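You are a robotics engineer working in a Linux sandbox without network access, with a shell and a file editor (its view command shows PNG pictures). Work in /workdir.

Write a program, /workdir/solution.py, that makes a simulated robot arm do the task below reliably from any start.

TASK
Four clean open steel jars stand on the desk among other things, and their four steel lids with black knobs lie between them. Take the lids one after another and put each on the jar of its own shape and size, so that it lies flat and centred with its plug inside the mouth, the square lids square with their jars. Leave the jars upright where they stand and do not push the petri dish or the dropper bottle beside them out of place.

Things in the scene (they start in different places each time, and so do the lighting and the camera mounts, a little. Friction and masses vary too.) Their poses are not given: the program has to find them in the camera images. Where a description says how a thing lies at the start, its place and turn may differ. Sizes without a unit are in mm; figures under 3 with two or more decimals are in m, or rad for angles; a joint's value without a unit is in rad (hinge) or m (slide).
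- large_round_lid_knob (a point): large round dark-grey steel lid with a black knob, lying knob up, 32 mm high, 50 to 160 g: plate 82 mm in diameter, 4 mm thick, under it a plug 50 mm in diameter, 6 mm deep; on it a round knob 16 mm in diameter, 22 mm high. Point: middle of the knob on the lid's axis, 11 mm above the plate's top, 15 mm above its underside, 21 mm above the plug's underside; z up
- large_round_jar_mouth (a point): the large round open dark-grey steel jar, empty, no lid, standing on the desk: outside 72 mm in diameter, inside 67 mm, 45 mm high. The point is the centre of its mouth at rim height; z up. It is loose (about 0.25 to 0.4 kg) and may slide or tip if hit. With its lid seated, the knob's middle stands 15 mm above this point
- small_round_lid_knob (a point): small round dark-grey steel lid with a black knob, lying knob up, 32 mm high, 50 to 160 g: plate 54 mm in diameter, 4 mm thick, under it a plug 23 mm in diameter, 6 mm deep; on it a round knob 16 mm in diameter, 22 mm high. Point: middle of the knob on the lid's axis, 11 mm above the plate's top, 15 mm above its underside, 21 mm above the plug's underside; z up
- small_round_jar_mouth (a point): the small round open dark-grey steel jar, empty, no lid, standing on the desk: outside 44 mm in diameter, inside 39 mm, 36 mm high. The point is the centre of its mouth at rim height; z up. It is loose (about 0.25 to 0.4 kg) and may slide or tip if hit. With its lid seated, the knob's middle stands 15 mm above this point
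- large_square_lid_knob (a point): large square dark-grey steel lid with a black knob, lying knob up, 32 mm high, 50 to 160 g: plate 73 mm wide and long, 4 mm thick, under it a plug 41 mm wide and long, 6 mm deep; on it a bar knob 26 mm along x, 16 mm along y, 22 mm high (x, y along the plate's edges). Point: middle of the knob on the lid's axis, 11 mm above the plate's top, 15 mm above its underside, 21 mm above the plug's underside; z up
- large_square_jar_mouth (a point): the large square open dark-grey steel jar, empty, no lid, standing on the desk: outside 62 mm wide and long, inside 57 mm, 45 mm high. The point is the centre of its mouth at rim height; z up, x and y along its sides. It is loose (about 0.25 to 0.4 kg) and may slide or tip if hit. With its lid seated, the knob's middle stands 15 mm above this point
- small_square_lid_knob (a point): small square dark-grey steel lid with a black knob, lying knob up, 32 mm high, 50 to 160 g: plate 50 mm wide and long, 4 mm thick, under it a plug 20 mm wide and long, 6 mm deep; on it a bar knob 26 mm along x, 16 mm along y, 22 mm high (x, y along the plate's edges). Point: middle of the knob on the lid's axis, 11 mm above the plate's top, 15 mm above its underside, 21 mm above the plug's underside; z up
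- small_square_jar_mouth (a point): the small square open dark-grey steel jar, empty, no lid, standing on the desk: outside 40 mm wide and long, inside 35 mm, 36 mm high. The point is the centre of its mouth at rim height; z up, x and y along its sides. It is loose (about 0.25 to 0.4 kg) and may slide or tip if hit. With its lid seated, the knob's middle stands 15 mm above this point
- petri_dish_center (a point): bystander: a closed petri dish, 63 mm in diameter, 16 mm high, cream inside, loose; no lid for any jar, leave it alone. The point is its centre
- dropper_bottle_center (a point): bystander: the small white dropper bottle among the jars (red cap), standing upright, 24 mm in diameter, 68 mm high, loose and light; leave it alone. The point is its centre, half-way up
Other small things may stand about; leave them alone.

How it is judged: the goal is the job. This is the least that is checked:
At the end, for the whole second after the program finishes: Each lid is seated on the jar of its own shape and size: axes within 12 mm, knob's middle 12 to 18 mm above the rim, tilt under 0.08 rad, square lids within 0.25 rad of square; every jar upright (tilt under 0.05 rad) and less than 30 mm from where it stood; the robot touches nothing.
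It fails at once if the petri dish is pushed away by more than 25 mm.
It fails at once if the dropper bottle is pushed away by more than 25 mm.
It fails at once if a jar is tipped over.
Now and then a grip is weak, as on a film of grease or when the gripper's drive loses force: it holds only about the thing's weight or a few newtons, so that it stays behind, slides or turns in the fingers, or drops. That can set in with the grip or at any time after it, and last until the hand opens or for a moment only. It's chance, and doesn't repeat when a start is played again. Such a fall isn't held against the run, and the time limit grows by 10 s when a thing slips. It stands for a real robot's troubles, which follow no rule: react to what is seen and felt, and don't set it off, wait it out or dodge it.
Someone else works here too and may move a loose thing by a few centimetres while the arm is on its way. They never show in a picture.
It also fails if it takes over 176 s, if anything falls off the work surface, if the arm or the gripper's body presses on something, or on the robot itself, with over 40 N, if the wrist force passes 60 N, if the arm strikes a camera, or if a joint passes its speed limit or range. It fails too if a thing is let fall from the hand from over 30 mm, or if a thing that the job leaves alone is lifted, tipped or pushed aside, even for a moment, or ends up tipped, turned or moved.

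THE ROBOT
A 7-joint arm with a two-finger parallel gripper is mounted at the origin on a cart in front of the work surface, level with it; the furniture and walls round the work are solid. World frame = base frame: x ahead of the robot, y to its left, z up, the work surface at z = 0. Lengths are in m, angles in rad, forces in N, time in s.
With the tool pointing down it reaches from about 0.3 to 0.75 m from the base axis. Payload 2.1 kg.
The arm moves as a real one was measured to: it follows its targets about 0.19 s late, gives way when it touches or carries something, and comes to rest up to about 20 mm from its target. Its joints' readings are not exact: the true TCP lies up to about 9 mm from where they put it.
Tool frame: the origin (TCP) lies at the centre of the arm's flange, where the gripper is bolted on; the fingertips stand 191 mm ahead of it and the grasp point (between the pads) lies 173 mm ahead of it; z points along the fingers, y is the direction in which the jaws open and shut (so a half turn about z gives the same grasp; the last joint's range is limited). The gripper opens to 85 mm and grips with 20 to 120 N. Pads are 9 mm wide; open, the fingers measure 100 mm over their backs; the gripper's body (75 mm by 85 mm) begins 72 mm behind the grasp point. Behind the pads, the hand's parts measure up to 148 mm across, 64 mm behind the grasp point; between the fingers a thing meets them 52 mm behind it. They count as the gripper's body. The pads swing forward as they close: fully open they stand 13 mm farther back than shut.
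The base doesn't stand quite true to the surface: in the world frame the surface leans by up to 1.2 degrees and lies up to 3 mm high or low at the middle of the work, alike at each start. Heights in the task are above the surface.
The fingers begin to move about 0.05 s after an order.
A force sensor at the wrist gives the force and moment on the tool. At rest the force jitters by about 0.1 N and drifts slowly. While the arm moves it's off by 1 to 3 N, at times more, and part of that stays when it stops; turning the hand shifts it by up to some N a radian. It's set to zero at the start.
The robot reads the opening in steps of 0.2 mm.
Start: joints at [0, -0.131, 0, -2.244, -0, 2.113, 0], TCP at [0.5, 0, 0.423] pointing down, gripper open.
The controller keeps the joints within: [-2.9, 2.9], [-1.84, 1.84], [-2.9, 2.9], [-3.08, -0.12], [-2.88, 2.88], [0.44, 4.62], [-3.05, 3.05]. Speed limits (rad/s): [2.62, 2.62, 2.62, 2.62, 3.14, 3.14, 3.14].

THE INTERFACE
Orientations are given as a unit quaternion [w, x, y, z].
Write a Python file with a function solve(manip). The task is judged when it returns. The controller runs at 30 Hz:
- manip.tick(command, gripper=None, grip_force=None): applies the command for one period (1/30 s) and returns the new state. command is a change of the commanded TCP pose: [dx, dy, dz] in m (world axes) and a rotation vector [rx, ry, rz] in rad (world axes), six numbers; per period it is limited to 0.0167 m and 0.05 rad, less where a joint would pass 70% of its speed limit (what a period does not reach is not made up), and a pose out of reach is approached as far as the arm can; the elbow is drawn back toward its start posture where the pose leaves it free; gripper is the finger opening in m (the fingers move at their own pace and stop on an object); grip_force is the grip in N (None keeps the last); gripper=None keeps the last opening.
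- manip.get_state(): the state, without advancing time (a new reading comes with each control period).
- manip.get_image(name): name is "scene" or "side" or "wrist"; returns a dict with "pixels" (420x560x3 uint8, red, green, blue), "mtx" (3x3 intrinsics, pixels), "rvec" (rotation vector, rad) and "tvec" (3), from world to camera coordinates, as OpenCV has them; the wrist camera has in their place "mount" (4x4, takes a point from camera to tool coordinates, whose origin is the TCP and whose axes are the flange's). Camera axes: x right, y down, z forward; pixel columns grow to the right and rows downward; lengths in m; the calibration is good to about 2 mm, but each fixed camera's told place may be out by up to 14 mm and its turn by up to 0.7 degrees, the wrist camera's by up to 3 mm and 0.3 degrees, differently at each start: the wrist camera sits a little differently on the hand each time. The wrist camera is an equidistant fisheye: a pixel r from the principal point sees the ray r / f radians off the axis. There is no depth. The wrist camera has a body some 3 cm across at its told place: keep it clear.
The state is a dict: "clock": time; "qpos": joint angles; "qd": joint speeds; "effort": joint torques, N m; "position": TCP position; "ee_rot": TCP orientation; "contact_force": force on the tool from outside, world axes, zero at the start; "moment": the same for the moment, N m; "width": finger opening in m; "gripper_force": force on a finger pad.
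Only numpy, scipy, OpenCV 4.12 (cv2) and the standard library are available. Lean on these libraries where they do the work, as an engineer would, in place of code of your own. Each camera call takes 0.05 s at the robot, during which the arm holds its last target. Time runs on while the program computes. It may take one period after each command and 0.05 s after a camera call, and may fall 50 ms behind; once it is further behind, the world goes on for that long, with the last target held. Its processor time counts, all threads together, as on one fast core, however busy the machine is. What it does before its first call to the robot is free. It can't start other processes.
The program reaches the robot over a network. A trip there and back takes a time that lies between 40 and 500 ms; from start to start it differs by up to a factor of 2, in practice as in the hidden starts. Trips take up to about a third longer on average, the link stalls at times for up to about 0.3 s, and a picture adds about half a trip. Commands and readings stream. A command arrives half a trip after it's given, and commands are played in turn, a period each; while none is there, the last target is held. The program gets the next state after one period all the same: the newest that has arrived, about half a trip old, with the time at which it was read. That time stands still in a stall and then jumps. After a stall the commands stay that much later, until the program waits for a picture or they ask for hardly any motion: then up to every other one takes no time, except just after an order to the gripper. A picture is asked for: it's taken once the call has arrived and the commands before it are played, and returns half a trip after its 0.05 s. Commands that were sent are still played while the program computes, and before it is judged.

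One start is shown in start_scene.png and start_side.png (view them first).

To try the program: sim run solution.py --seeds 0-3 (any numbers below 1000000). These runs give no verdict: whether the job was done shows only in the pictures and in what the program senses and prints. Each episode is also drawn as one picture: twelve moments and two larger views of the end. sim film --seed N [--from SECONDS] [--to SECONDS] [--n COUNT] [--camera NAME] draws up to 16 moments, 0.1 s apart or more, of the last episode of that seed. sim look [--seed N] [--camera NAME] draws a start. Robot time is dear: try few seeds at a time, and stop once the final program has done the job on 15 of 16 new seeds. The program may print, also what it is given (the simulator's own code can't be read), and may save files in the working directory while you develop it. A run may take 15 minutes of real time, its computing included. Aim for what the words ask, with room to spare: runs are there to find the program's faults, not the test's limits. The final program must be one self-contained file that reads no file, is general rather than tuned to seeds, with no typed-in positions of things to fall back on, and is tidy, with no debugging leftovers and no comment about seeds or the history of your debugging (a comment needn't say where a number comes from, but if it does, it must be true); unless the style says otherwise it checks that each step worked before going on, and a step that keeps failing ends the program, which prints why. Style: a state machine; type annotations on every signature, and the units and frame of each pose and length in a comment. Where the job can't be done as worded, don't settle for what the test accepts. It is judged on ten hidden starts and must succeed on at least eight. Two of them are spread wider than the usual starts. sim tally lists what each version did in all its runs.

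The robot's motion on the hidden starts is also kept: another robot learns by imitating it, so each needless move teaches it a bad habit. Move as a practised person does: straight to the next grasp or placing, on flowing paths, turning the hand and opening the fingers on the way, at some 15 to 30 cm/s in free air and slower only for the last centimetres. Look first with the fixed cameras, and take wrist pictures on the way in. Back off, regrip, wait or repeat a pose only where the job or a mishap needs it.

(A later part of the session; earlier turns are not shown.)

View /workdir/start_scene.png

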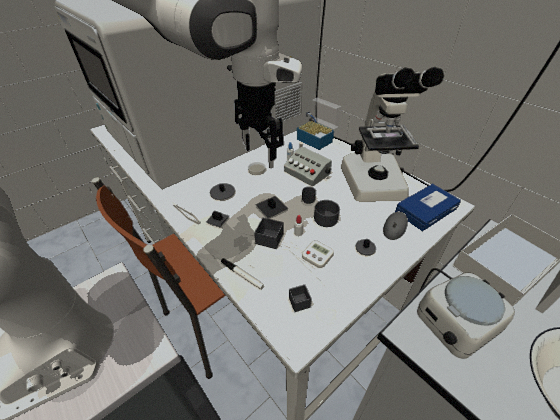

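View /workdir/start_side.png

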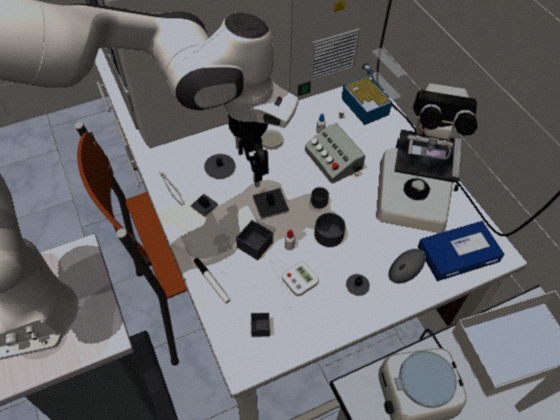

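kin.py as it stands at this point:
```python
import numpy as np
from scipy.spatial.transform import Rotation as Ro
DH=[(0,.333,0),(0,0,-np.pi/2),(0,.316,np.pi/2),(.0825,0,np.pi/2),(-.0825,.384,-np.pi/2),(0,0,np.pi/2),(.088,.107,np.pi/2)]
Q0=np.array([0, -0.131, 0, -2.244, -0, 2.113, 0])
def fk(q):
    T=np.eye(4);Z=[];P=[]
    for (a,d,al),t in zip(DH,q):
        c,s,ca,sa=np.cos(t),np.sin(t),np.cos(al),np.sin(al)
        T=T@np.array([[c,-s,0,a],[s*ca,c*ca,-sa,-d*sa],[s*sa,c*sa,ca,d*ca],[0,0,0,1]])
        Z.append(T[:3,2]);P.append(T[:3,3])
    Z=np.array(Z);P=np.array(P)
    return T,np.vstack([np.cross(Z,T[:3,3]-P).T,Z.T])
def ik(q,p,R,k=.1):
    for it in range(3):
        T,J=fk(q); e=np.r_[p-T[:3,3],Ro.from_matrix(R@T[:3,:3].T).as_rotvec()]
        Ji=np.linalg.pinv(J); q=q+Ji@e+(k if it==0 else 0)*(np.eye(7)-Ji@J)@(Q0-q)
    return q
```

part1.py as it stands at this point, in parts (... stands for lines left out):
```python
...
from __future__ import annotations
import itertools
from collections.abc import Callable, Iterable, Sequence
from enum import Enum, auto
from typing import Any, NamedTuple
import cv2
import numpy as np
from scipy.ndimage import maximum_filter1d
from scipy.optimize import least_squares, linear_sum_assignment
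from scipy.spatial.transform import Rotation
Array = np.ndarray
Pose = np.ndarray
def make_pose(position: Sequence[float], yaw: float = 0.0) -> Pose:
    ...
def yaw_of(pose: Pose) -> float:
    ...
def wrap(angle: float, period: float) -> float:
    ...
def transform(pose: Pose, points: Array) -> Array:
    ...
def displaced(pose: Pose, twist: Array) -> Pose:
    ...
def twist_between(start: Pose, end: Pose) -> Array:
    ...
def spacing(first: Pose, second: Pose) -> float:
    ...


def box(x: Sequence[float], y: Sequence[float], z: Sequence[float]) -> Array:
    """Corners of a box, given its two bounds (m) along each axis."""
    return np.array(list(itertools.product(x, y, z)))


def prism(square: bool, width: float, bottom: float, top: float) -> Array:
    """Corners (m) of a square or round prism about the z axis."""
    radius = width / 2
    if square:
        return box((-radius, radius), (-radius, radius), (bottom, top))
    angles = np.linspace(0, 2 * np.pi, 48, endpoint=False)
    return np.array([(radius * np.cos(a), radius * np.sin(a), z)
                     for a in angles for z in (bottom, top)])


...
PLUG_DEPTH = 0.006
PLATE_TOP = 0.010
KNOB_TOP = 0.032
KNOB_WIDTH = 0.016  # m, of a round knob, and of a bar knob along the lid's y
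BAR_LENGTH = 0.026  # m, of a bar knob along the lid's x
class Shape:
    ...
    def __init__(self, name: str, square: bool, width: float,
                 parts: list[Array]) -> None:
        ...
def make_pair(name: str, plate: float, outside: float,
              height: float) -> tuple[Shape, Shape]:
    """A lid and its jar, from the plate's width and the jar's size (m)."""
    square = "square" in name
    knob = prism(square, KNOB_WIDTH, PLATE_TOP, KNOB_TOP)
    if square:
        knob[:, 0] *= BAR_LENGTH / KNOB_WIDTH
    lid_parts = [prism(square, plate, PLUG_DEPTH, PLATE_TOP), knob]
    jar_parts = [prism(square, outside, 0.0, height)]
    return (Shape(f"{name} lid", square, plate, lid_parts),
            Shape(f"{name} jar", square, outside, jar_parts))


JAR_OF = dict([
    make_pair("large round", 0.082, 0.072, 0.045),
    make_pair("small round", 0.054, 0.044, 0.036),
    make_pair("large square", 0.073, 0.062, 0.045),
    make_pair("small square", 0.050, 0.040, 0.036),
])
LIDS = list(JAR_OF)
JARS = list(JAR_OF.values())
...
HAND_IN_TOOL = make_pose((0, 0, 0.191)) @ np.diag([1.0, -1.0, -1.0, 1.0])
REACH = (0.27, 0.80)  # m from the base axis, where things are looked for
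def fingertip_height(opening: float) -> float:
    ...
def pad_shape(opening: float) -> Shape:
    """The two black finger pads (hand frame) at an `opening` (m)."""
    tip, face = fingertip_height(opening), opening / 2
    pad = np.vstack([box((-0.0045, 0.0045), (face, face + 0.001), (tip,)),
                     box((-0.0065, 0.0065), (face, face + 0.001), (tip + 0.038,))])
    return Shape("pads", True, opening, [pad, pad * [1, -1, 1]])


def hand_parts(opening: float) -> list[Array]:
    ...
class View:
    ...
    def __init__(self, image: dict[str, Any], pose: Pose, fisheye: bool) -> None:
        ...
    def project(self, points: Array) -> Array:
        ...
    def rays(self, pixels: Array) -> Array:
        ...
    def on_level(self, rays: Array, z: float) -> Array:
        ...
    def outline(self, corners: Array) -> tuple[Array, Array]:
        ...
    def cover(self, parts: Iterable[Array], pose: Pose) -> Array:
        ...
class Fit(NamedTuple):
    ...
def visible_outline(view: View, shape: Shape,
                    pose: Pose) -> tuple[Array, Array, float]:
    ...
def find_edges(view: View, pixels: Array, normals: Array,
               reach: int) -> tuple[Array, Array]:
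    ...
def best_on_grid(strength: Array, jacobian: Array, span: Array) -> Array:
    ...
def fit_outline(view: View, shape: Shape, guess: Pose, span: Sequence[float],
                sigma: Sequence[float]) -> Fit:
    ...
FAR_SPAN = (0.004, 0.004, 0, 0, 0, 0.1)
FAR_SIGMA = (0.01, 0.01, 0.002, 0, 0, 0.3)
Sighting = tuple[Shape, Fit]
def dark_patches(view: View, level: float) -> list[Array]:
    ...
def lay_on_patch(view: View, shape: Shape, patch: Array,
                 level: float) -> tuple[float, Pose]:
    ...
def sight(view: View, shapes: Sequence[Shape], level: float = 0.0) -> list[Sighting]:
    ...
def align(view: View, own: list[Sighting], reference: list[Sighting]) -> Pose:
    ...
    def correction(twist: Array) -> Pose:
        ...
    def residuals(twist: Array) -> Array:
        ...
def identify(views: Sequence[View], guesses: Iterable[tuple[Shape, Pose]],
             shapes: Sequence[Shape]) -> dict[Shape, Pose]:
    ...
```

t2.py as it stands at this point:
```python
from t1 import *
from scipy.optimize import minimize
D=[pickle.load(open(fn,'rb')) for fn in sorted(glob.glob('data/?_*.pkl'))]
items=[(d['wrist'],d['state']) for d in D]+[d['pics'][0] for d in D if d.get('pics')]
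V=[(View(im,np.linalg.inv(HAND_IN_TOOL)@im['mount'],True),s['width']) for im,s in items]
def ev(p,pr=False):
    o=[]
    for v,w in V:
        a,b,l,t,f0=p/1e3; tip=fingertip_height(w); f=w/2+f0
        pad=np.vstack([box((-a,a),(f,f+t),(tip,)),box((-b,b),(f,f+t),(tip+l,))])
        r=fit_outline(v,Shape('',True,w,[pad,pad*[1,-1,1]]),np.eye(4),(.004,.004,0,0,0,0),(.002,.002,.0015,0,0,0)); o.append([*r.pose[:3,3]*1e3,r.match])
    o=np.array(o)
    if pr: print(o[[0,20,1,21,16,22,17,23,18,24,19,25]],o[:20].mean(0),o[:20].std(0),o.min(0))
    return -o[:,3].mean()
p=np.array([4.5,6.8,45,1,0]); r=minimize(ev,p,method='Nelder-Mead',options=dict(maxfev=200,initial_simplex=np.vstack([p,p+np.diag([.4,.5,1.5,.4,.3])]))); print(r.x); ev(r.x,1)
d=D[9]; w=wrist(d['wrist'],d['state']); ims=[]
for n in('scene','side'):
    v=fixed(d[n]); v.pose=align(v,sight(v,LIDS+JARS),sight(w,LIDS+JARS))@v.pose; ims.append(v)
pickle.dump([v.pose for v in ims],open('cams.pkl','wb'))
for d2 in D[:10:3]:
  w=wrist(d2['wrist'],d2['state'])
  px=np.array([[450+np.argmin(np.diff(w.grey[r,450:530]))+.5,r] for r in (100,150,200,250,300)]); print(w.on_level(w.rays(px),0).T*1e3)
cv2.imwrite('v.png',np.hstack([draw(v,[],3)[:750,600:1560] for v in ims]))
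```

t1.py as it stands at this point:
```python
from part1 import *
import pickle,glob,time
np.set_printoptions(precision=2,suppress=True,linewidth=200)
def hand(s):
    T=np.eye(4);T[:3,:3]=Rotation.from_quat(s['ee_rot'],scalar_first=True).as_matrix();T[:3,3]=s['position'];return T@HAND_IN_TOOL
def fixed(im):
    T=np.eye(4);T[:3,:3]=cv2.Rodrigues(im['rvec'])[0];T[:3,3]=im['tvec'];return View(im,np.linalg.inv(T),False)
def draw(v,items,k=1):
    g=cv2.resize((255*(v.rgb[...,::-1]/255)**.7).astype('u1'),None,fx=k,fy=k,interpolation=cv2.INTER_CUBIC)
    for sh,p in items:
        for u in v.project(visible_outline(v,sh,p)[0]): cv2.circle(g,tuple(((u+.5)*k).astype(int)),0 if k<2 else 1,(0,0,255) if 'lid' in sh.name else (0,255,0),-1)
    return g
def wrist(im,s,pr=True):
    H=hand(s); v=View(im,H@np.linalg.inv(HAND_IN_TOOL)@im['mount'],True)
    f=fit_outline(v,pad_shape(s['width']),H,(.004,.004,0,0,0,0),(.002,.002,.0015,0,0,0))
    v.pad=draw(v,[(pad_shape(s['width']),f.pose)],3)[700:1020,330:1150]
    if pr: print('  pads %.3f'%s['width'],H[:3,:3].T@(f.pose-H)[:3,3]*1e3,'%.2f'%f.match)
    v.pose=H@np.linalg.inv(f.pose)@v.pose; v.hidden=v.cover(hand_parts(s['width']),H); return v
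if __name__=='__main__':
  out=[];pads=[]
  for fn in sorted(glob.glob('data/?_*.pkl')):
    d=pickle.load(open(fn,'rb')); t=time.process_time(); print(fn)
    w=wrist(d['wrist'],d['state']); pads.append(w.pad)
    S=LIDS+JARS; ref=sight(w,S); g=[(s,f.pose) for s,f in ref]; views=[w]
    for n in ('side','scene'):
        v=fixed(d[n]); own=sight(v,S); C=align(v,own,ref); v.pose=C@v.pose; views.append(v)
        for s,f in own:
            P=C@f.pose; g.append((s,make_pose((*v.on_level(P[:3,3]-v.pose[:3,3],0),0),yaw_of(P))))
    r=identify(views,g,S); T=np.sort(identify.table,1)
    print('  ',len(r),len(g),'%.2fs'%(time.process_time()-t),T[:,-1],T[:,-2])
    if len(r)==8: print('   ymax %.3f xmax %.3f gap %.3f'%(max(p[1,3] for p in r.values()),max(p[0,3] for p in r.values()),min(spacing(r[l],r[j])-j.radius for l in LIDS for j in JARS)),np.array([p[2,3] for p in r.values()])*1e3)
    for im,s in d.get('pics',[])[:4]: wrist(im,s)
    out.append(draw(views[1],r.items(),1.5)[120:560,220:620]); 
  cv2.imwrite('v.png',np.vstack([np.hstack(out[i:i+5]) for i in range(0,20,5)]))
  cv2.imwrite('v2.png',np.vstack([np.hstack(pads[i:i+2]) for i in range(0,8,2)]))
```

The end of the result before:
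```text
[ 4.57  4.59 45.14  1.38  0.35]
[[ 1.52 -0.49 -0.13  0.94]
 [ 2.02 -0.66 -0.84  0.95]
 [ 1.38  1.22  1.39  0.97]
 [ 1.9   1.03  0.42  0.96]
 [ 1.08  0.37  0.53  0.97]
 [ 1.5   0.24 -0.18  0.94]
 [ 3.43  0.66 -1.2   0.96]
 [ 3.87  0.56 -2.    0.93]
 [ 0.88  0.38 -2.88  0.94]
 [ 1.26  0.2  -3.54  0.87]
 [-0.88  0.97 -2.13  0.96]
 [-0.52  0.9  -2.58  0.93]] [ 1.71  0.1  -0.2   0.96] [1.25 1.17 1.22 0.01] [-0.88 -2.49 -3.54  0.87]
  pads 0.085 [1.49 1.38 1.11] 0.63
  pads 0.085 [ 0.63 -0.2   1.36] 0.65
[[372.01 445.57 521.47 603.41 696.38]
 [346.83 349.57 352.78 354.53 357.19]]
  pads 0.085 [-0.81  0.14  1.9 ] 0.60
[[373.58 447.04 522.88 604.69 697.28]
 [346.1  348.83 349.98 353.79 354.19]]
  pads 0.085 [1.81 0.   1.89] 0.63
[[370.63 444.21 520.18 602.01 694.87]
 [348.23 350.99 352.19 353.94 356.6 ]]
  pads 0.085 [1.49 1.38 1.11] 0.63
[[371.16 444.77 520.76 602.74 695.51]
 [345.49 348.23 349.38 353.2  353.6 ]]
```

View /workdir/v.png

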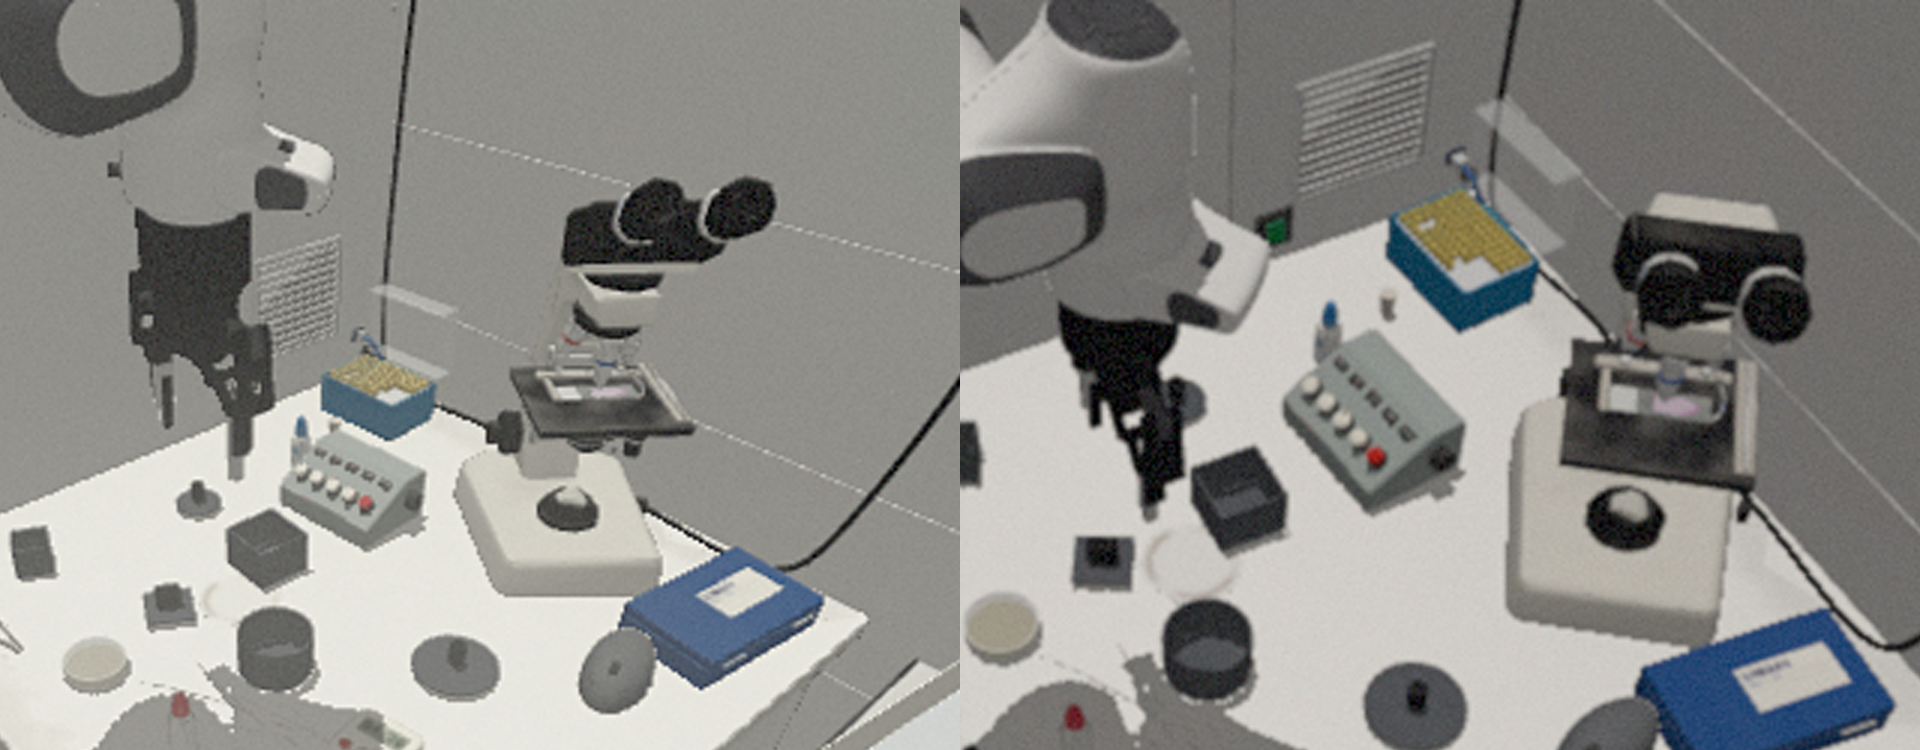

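```bash
cd /workdir; python3 - <<'E'
s=open('part1.py').read()
a=s.index("    pad = np.vstack([box((-0.0045"); b=s.index('    return Shape("pads"')
s=s[:a]+"    pad = box((-0.0046, 0.0046), (face + 0.0003, face + 0.0017), (tip, tip + 0.045))\n"+s[b:]
open('part1.py','w').write(s)
E
cat > t2.py <<'E'
from t1 import *
D=[pickle.load(open(fn,'rb')) for fn in sorted(glob.glob('data/?_*.pkl'))]
d=D[9]; V=[fixed(d[n]) for n in('scene','side')]
for v,p in zip(V,pickle.load(open('cams.pkl','rb'))): v.pose=p
for n,a,b in [('eyeL',(655,208),(1670,292)),('eyeR',(742,208),(1776,308)),('stage',(540,432),(1563,462)),('base',(497,592),(1510,612)),('pilot',(325,190),(1255,290)),('tip',(237,478),(1150,518)),('boxtop',(425,470),(1463,424)),('boxtop2',(345,430),(1378,330)),('boxfront',(366,520),(1370,488))]:
    A=0;B=0
    for v,u in zip(V,[((a[0]+600)/3,a[1]/3),((b[0]-960+600)/3,b[1]/3)]):
        r=v.rays(np.array([u]))[0]; r/=np.linalg.norm(r); P=np.eye(3)-np.outer(r,r); A=A+P; B=B+P@v.pose[:3,3]
    print(n,np.linalg.solve(A,B)*1e3)
# consistency of wrist fits across views
for d in D[:2]+D[16:]:
    w=wrist(d['wrist'],d['state'],0); M=np.linalg.inv(hand(d['state']))@w.pose
    S=LIDS+JARS; r=identify([w],[(s,f.pose) for s,f in sight(w,S)],S); print()
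    for sh,p in r.items():
        o=[]
        for k,(im,s) in enumerate(d['pics']):
            if k%4!=2 and len(d['pics'])>4: continue
            v=View(im,hand(s)@M,True); v.hidden=v.cover(hand_parts(s['width']),hand(s))
            f=fit_outline(v,sh,p,(.008,.008,.006,0,0,.1),(.01,.01,.02,0,0,.3))
            if f.match>.65 and f.visible>.75 and spacing(f.pose,hand(s))<.22: o.append([*f.pose[:3,3]*1e3,f.match])
        if o: print('%18s'%sh.name,p[:3,3]*1e3,len(o),np.mean(o,0),np.std(o,0))
E
python3 t2.py
```

```text
eyeL [ 822.27 -143.58  395.49]
eyeR [ 874.63 -182.05  394.38]
stage [817.69 -95.28 187.9 ]
base [807.56 -93.72   2.67]
pilot [566.12 -69.18 438.08]
tip [501.33 -56.92 244.66]
boxtop [843.97  57.89  62.3 ]
boxtop2 [835.21 185.21  59.78]
boxfront [747.62  45.26  42.32]

  large square lid [536.36 136.75   0.33] 2 [538.01 141.02  -4.22   0.78] [0.93 0.13 1.05 0.01]
   large round jar [466.61  33.37  -1.46] 7 [466.84  37.85  -3.46   0.83] [3.13 2.35 3.42 0.08]
  small square jar [541.65 -59.43  -1.14] 7 [538.25 -55.32   1.97   0.94] [3.14 2.01 1.19 0.03]

   large round lid [480.52 125.82  -3.71] 2 [479.51 131.28  -7.3    0.82] [1.74 2.77 2.57 0.03]
   small round jar [ 412.12 -211.62   -1.93] 4 [ 405.7  -203.85   -8.65    0.72] [4.29 1.47 3.88 0.06]
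  small square jar [509.   -20.25   1.33] 2 [508.16 -20.7   -6.84   0.71] [2.96 1.55 9.48 0.03]

   small round lid [ 440.97 -115.43    1.07] 3 [ 434.88 -110.52   -3.48    0.82] [0.04 0.36 0.15 0.01]
   large round jar [569.18 104.24  -3.6 ] 1 [571.35 105.71  -1.66   0.81] [0. 0. 0. 0.]
   small round jar [ 358.21 -254.11   -0.91] 3 [ 352.95 -249.83   -9.14    0.71] [0.06 0.22 0.15 0.01]
  large square jar [447.43 126.67  -1.04] 1 [450.2  128.89  -1.08   0.91] [0. 0. 0. 0.]

   large round lid [443.18 -10.68   0.5 ] 3 [437.98  -5.38  -5.24   0.78] [0.04 0.42 0.08 0.01]
   large round jar [589.67   3.78  -2.22] 1 [591.47   3.85   0.25   0.87] [0. 0. 0. 0.]
   small round jar [547.01 114.57  -3.71] 1 [549.66 115.18  -4.81   0.84] [0. 0. 0. 0.]
  large square jar [ 441.54 -284.06    3.87] 1 [ 436.43 -279.44    4.      0.96] [0. 0. 0. 0.]

   large round lid [460.53 -35.65   0.55] 4 [455.99 -31.97  -2.48   0.79] [4.41 1.36 2.57 0.04]
   small round lid [ 464.82 -227.02    0.92] 3 [ 458.43 -220.71    0.83    0.83] [0.13 0.3  0.14 0.01]
  large square lid [447.12  83.47  -1.15] 1 [450.33  85.23  -1.12   0.86] [0. 0. 0. 0.]
   large round jar [548.78 132.03  -4.71] 1 [550.96 132.78  -2.12   0.82] [0. 0. 0. 0.]
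   small round jar [600.85  51.84  -0.61] 1 [605.38  51.59  -4.07   0.86] [0. 0. 0. 0.]
  large square jar [575.58 -52.83   2.59] 4 [570.6  -48.61   1.03   0.94] [4.6  1.37 2.24 0.02]
  small square jar [539.05 236.77  -1.76] 1 [542.56 239.76  -2.08   0.93] [0. 0. 0. 0.]

   small round lid [564.75 -60.38  -0.35] 4 [562.74 -55.55  -2.95   0.77] [2.9  2.63 2.37 0.04]
  large square lid [470.35 134.05  -4.39] 1 [472.33 134.97  -1.99   0.76] [0. 0. 0. 0.]
   small round jar [439.47 -71.34  -4.02] 2 [436.45 -61.82 -14.29   0.7 ] [0.02 0.3  0.88 0.01]
  large square jar [ 373.59 -242.23    3.37] 3 [ 368.5  -237.74    3.28    0.93] [0.06 0.41 0.47 0.01]
  small square jar [450.59 236.86  -1.98] 1 [452.83 239.94  -3.86   0.92] [0. 0. 0. 0.]
```

```bash
cd /workdir; cat > ba.py <<'E'
from t1 import *
from kin import fk
import copy
D=[pickle.load(open(fn,'rb')) for fn in sorted(glob.glob('data/?_*.pkl'))]
D=D[:2]+D[16:]; S=LIDS+JARS
obs=[];objs=[];crops=[]
def edges(v,sh,pose):
    P,N,_=visible_outline(v,sh,pose); u=v.project(P); o,s=find_edges(v,u,N,2); k=(s*np.exp(-o**2/2)).argmax(1); i=np.arange(len(k)); ok=s[i,k]>.7
    return transform(np.linalg.inv(pose),P[ok])[::2],N[ok][::2],(u+N*o[i,k][:,None])[ok][::2]
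for r_,d in enumerate(D):
    w=wrist(d['wrist'],d['state'],0); M=np.linalg.inv(hand(d['state']))@w.pose
    r=identify([w],[(s,f.pose) for s,f in sight(w,S)],S)
    pics=[(d['wrist'],d['state'])]+[p for k,p in enumerate(d['pics']) if k%4 in(0,2) or (k==3 and len(d['pics'])==4)]
    v=View(d['wrist'],w.pose,True); obs.append((r_,-1,d['state']['qpos'],*edges(v,pad_shape(d['state']['width']),hand(d['state']))))
    for sh,p in r.items():
        objs.append((sh,p))
        for im,s in pics:
            v=View(im,hand(s)@M,True); v.hidden=v.cover(hand_parts(s['width']),hand(s))
            if spacing(p,hand(s))>.3: continue
            f=fit_outline(v,sh,p,(.01,.01,.006,0,0,.1),(.01,.01,.02,0,0,.3))
            if f.match>.6 and f.visible>.75:
                obs.append((r_,len(objs)-1,s['qpos'],*edges(v,sh,f.pose)))
                u=v.project(f.pose[None,:3,3]+[0,0,.02])[0]
                if s['position'][2]<.32 and 65<u[1]<300 and 120<u[0]<440: crops.append((S.index(sh),cv2.getRectSubPix(draw(v,[(sh,f.pose)],3),(390,390),tuple(u*3))))
crops=[c for k in range(8) for c in [c for i,c in crops if i==k][::-2][:3]][:20]; crops+=[crops[0]*0]*20
cv2.imwrite('v.png',np.vstack([np.hstack(crops[i:i+5]) for i in range(0,20,5)]))
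print(len(obs)); v=View(D[0]['wrist'],np.eye(4),True); F=v.focal.copy(); C=v.centre.copy(); M0=D[0]['wrist']['mount']
sig=np.r_[[.01]*7,[.003]*3,[.02]*3,.02,3,3,[.02]*8,[.0005]*7,np.tile([.004]*7+[.002]*3+[.003]*3,len(D)),np.tile([.02,.02,.02,.1],len(objs))]
eff={tuple(s['qpos']):s['effort'] for d in D for s in [d['state']]+[p[1] for p in d['pics']]}
def res(z):
    x=z*sig; R=[]; per=x[31:31+13*len(D)].reshape(-1,13); ob=x[31+13*len(D):].reshape(-1,4); v.focal=F*(1+x[13]); v.centre=C+x[14:16]; c={}
    for r,o,q,P,N,U in obs:
        if tuple(q) not in c: c[tuple(q)]=fk(q+x[:7]+per[r,:7]-x[24:31]*eff[tuple(q)])[0]
        T=c[tuple(q)]; v.pose=T@displaced(M0,x[7:13]+per[r,7:])
        if o<0: W=transform(T@HAND_IN_TOOL,P)
        else:
            sh,p=objs[o]; k=1+x[16+S.index(sh)]; W=transform(displaced(p,np.r_[ob[o,:3],0,0,ob[o,3]*sh.square]),P*[k,k,1])
        R.append(((v.project(W)-U)*N).sum(1)/.5)
    return np.concatenate(R+[z])
from scipy.sparse import lil_matrix
z=np.zeros(len(sig))
for it in range(5):
    r=res(z); J=np.array([(res(z+1e-4*e)-r)/1e-4 for e in np.eye(len(z))]).T
    dz=0*z
    for k in range(5):
        w=1/(1+(r+J@dz)**2) if k else np.ones(len(r)); w[-len(z):]=1; H=(J.T*w)@J; dz=-np.linalg.solve(H,J.T@(w*r))
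    z+=dz; print(np.median(abs(r))*.5)
x=z*sig*1e3; sd=np.sqrt(np.diag(np.linalg.inv(H)))*sig*1e3
for n,a,b in [('joint',0,7),('mount',7,13),('f,c',13,16),('size',16,24),('flex',24,31)]: print(n,x[a:b],sd[a:b])
print(x[31:31+13*len(D)].reshape(-1,13))
P=np.array([p[:3,3]*1e3 for s,p in objs])+x[31+13*len(D):].reshape(-1,4)[:,:3]
A=np.c_[P[:,0]*0+1,(P[:,0]-520)/1e3,P[:,1]/1e3]; c=np.linalg.lstsq(A,P[:,2])[0]; print(c,np.std(A@c-P[:,2]))
E
time python3 ba.py
```

View /workdir/v.png

```text
140
2.166529630535692
0.24609065891935702
0.22913317226115293
0.22926149720690697
0.22926776670965243
joint [-9.99  1.88  7.46 -6.   18.46  3.04  3.22] [4.79 2.2  1.94 1.96 1.76 2.06 2.33]
mount [-0.14  0.23  0.54  1.2  -6.85  4.45] [0.8  0.81 0.81 2.04 1.83 1.96]
f,c [   -9.01    25.44 -1354.32] [  0.89 548.63 345.9 ]
size [ -3.13  -9.75  -1.34   0.    -8.2  -43.99   1.22   0.87] [ 1.2   1.91  1.37 20.    1.    1.73  1.66  1.45]
flex [-0.31 -0.13 -0.31 -0.09  1.64 -0.08 -0.17] [0.09 0.02 0.12 0.03 0.18 0.1  0.27]
[[ 1.74  2.45 -5.53 -1.2  -0.43 -1.25  1.47 -0.07 -1.42  0.89 -1.86 -0.32  2.12]
 [-0.95 -4.46 -0.62 -3.88  3.67  1.08 -2.06 -0.14  0.67  2.27 -0.42  0.2   0.11]
 [-0.55 -0.93  2.41 -0.64  1.12  1.08  0.43  0.12  0.16  1.24  1.84 -0.41 -0.46]
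 [-0.82  0.12  1.25  3.53 -1.67  0.13  0.06 -2.09  0.15 -0.48 -1.06 -1.59 -1.52]
 [-0.47  3.61  3.62 -1.95  1.63  1.07  0.69  0.35 -0.04 -2.33  1.33  0.27  1.08]
 [-0.54 -0.49  0.06  3.18 -1.37 -1.63 -0.07  1.77  0.59 -1.35  0.21  1.69 -1.23]]
[ 1.96  7.64 -7.62] 2.923489237523175

real	1m7.046s
user	1m20.183s
sys	0m0.855s
```

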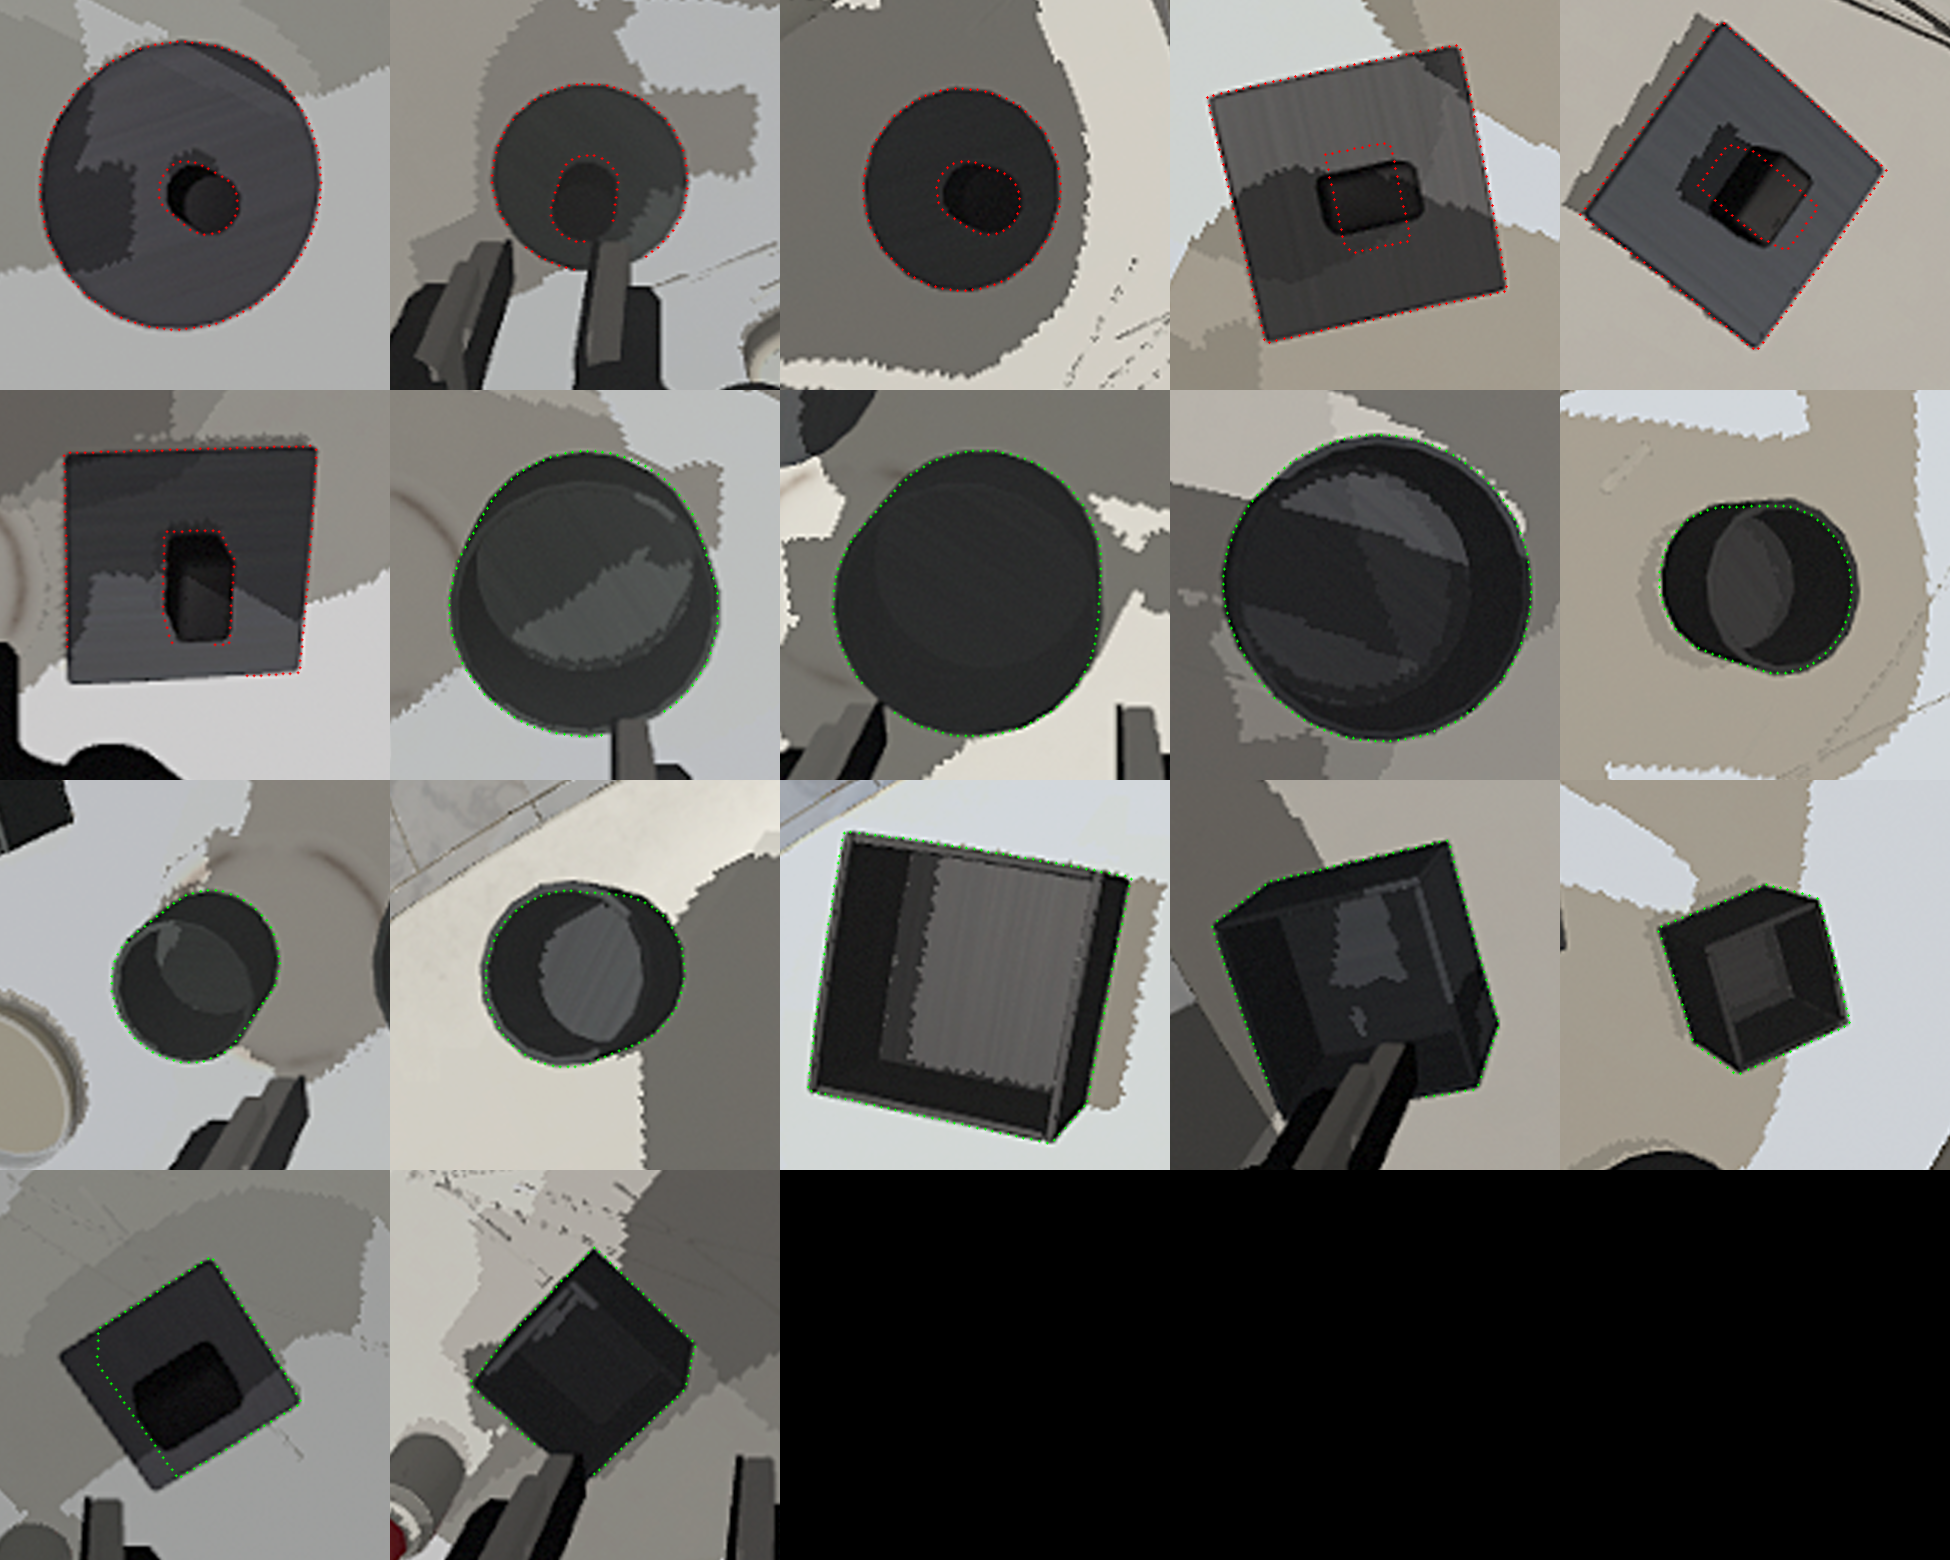

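```bash
cd /workdir; python3 - <<'E'
s=open('part1.py').read()
s=s.replace('''def prism(square: bool, width: float, bottom: float, top: float) -> Array:
    """Corners (m) of a square or round prism about the z axis."""''','''def prism(square: bool, width: float, bottom: float, top: float,
          taper: float = 0.0) -> Array:
    """Corners (m) of a square or round prism about the z axis. A round one's
    radius is less by `taper` (m) at the bottom."""''')
s=s.replace('''    return np.array([(radius * np.cos(a), radius * np.sin(a), z)
                     for a in angles for z in (bottom, top)])''','''    return np.array([(r * np.cos(a), r * np.sin(a), z) for a in angles
                     for r, z in ((radius - taper, bottom), (radius, top))])''')
s=s.replace("PLATE_TOP, KNOB_TOP)\n","PLATE_TOP, KNOB_TOP, taper=0.0015)\n").replace("0.0, height)]","0.0, height, taper=0.0015)]")
open('part1.py','w').write(s)
s=open('t1.py').read()
s=s.replace("if __name__","""def survey(d):
    w=wrist(d['wrist'],d['state'],0)
    S=LIDS+JARS; ref=sight(w,S); g=[(s,f.pose) for s,f in ref]; views=[w]
    for n in ('side','scene'):
        v=fixed(d[n]); own=sight(v,S); C=align(v,own,ref); v.pose=C@v.pose; views.append(v)
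        for s,f in own:
            P=C@f.pose; g.append((s,make_pose((*v.on_level(P[:3,3]-v.pose[:3,3],0),0),yaw_of(P))))
    return identify(views,g,S)
if __name__""")
open('t1.py','w').write(s)
s=open('ba.py').read()
s=s.replace("r=identify([w],[(s,f.pose) for s,f in sight(w,S)],S)","r=survey(d)")
s=s.replace("W=transform(displaced(p,np.r_[ob[o,:3],0,0,ob[o,3]*sh.square]),P*[k,k,1])","k=k+(P[:,2:]<.001)*x[31+S.index(sh)%4]; W=transform(displaced(p,np.r_[ob[o,:3],x[35:37],ob[o,3]*sh.square]),P*np.c_[k,k,k*0+1])")
s=s.replace("31+13","37+13").replace("x[31:37+","x[37:37+").replace("[.0005]*7,","[.0005]*7,[.03]*6,").replace("('flex',24,31)","('flex',24,31),('taper,lean',31,37)").replace("f.match>.6 ","f.match>.7 ")
open('ba.py','w').write(s)
E
python3 ba.py
```

```text
142
2.113848945802493
0.19641481680599976
0.18220162079931898
0.1826261590465612
0.18262348358711056
joint [-5.62 -3.87  5.54 -7.73 16.48  0.19  6.44] [4.61 2.22 1.94 1.93 1.77 2.05 2.33]
mount [-0.45  0.13  0.17  2.69 -1.61  3.64] [0.8  0.81 0.81 1.92 1.77 1.93]
f,c [  -5.36  802.65 -136.46] [  0.95 497.12 323.66]
size [ -7.09 -15.4   -3.15   0.    -0.33  -4.57  -5.29  -6.12] [ 1.19  1.85  1.37 20.    1.07  1.66  1.5   1.65]
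flex [-0.18 -0.    0.27 -0.05  1.8  -0.09 -0.1 ] [0.08 0.02 0.11 0.03 0.17 0.09 0.26]
taper,lean [  5.29  14.81   2.69   4.17 -13.56  -1.44] [1.71 3.7  2.3  2.8  0.98 1.44]
[[ 1.32 -3.11 -4.57 -3.7   1.2   0.18  0.33  0.08 -1.47  0.76 -2.21 -1.62  2.  ]
 [-0.29  1.68 -3.83  0.87  1.89 -1.96 -1.47 -0.36  0.77  2.34  0.43  1.74  0.11]
 [ 0.17 -0.15  1.32 -1.21  0.64  1.82  1.19  0.15 -0.01  1.25  0.82 -0.64 -0.15]
 [-0.46  2.2   1.18  2.42 -1.2   0.74 -0.21 -2.11  0.24 -0.55 -0.46 -1.69 -1.74]
 [-0.96 -0.28  4.46 -2.15  0.86  0.61  1.5   0.31 -0.05 -2.36  1.42  0.4   1.17]
 [-0.68 -0.95  2.32  2.54 -0.75 -1.37 -0.32  1.73  0.57 -1.36  0.06  1.77 -1.3 ]]
[  1.5    1.36 -10.42] 1.9991774323085971
```

```bash
cd /workdir; sed -e 's/\[.004\]\*7/[.00001]*7/; s/\[.0005\]\*7/[.0000005]*7/' ba.py > ba2.py;  sed -e 's/\[.004\]\*7/[.00001]*7/' ba.py > ba3.py; sed -e 's/\[.0005\]\*7/[.0000005]*7/; s/np.r_\[\[.01\]\*7/np.r_[[.00001]*7/; s/\[.004\]\*7/[.01]*7/' ba.py > ba4.py; for k in 2 3 4; do python3 ba$k.py > ba$k.txt & done; wait; tail -n 13 ba?.txt
```

```text
==> ba2.txt <==
joint [-3.68  1.51  2.35 -6.18 16.22 -0.73  6.6 ] [4.35 0.86 0.47 0.54 0.38 0.6  1.56]
mount [-0.73 -0.07 -0.1   4.02  0.74  3.47] [0.79 0.8  0.8  1.85 1.51 1.91]
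f,c [  -2.23 1660.72  111.67] [  0.55 476.35 272.42]
size [-10.33 -18.64  -6.7    0.    -2.64  -5.26  -6.92  -9.1 ] [ 0.77  1.46  1.1  20.    0.8   1.52  1.2   1.45]
flex [-0. -0. -0. -0.  0.  0.  0.] [0. 0. 0. 0. 0. 0. 0.]
taper,lean [  6.05   8.89   1.48   3.87 -14.32   3.14] [1.67 3.62 2.3  2.75 0.97 1.24]
[[ 0.    0.   -0.   -0.    0.   -0.    0.    0.17 -1.34  0.54 -0.85 -3.04  2.04]
 [-0.   -0.   -0.    0.    0.    0.   -0.   -0.11  1.15  2.13  2.44 -0.01 -0.75]
 [ 0.   -0.    0.    0.    0.    0.    0.    0.06 -0.12  1.29  0.66  0.12  0.55]
 [-0.   -0.    0.    0.   -0.    0.   -0.   -2.47  0.2  -0.32 -1.66  0.48 -3.12]
 [ 0.    0.    0.   -0.   -0.   -0.    0.    0.4  -0.37 -2.42  0.69 -0.02  3.2 ]
 [-0.   -0.    0.    0.   -0.    0.   -0.    1.63  0.45 -1.27 -1.18  2.5  -1.85]]
[ -0.65   2.42 -11.45] 1.2169216088564652

==> ba3.txt <==
joint [-3.13 -0.66  1.87 -7.08 17.47 -0.86  6.19] [4.34 1.31 0.5  0.71 0.4  0.82 1.55]
mount [-0.72 -0.05  0.16  3.34 -0.27  3.63] [0.79 0.8  0.8  1.86 1.61 1.9 ]
f,c [  -4.02 1385.83 -321.33] [  0.91 479.65 302.58]
size [ -8.09 -16.63  -4.77   0.    -0.53  -5.3   -4.98  -7.26] [ 1.08  1.64  1.33 20.    1.04  1.6   1.4   1.63]
flex [-0.14 -0.03 -0.19 -0.05  1.48  0.08  0.03] [0.07 0.02 0.09 0.03 0.16 0.09 0.25]
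taper,lean [  5.61  12.71   2.22   5.46 -14.31   0.45] [1.69 3.71 2.3  2.79 0.97 1.34]
[[ 0.    0.   -0.   -0.    0.   -0.    0.    0.25 -1.26  0.49 -0.67 -3.64  1.64]
 [-0.   -0.   -0.    0.    0.    0.   -0.   -0.13  1.15  2.06  2.48 -0.48 -0.89]
 [ 0.   -0.    0.    0.   -0.    0.    0.    0.06 -0.15  1.34  0.51  0.28  0.69]
 [-0.   -0.    0.    0.   -0.    0.   -0.   -2.5   0.2  -0.24 -1.69  0.84 -3.07]
 [-0.    0.    0.   -0.   -0.   -0.    0.    0.38 -0.39 -2.35  0.63  0.3   3.35]
 [-0.   -0.    0.    0.   -0.    0.   -0.    1.63  0.43 -1.22 -1.19  2.7  -1.65]]
[  0.48   1.64 -10.5 ] 1.4585687302619783

==> ba4.txt <==
joint [-0.  0.  0. -0.  0. -0.  0.] [0.01 0.01 0.01 0.01 0.01 0.01 0.01]
mount [-0.54 -0.02 -0.12  2.85 -0.97  4.92] [0.8  0.8  0.8  1.92 1.74 1.91]
f,c [ -3.17 934.98 -77.37] [  0.61 499.9  287.97]
size [ -9.57 -17.36  -5.39   0.    -2.63  -5.49  -7.16  -7.93] [ 0.98  1.76  1.15 20.    0.82  1.6   1.36  1.47]
flex [-0. -0.  0. -0.  0. -0.  0.] [0. 0. 0. 0. 0. 0. 0.]
taper,lean [  6.28  12.88   2.55   2.51 -13.74   1.71] [1.69 3.62 2.29 2.77 0.99 1.31]
[[ 0.78 -0.62  1.38 -8.06 16.13  0.69  5.84  0.18 -1.5   0.71 -2.05 -2.01  2.48]
 [-3.01  3.07 -0.75 -2.34 16.4  -3.71  5.05 -0.39  0.73  2.37  0.46  2.11  0.56]
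 [ 0.19 -2.13  3.16 -8.54 15.22  2.93  7.53  0.24  0.05  1.16  1.02 -1.48 -0.59]
 [-3.04  4.72  3.68 -1.33 13.76 -1.26  4.57 -2.19  0.27 -0.59  0.06 -1.13 -1.5 ]
 [-5.67 -2.22  9.11 -9.89 17.41  2.06  6.34  0.36 -0.09 -2.41  0.75 -0.3   0.53]
 [-4.15 -1.07  5.42 -2.36 14.82 -3.    4.54  1.57  0.53 -1.29 -0.17  2.79 -1.36]]
[  0.16   0.68 -11.25] 1.5577983524596328
```

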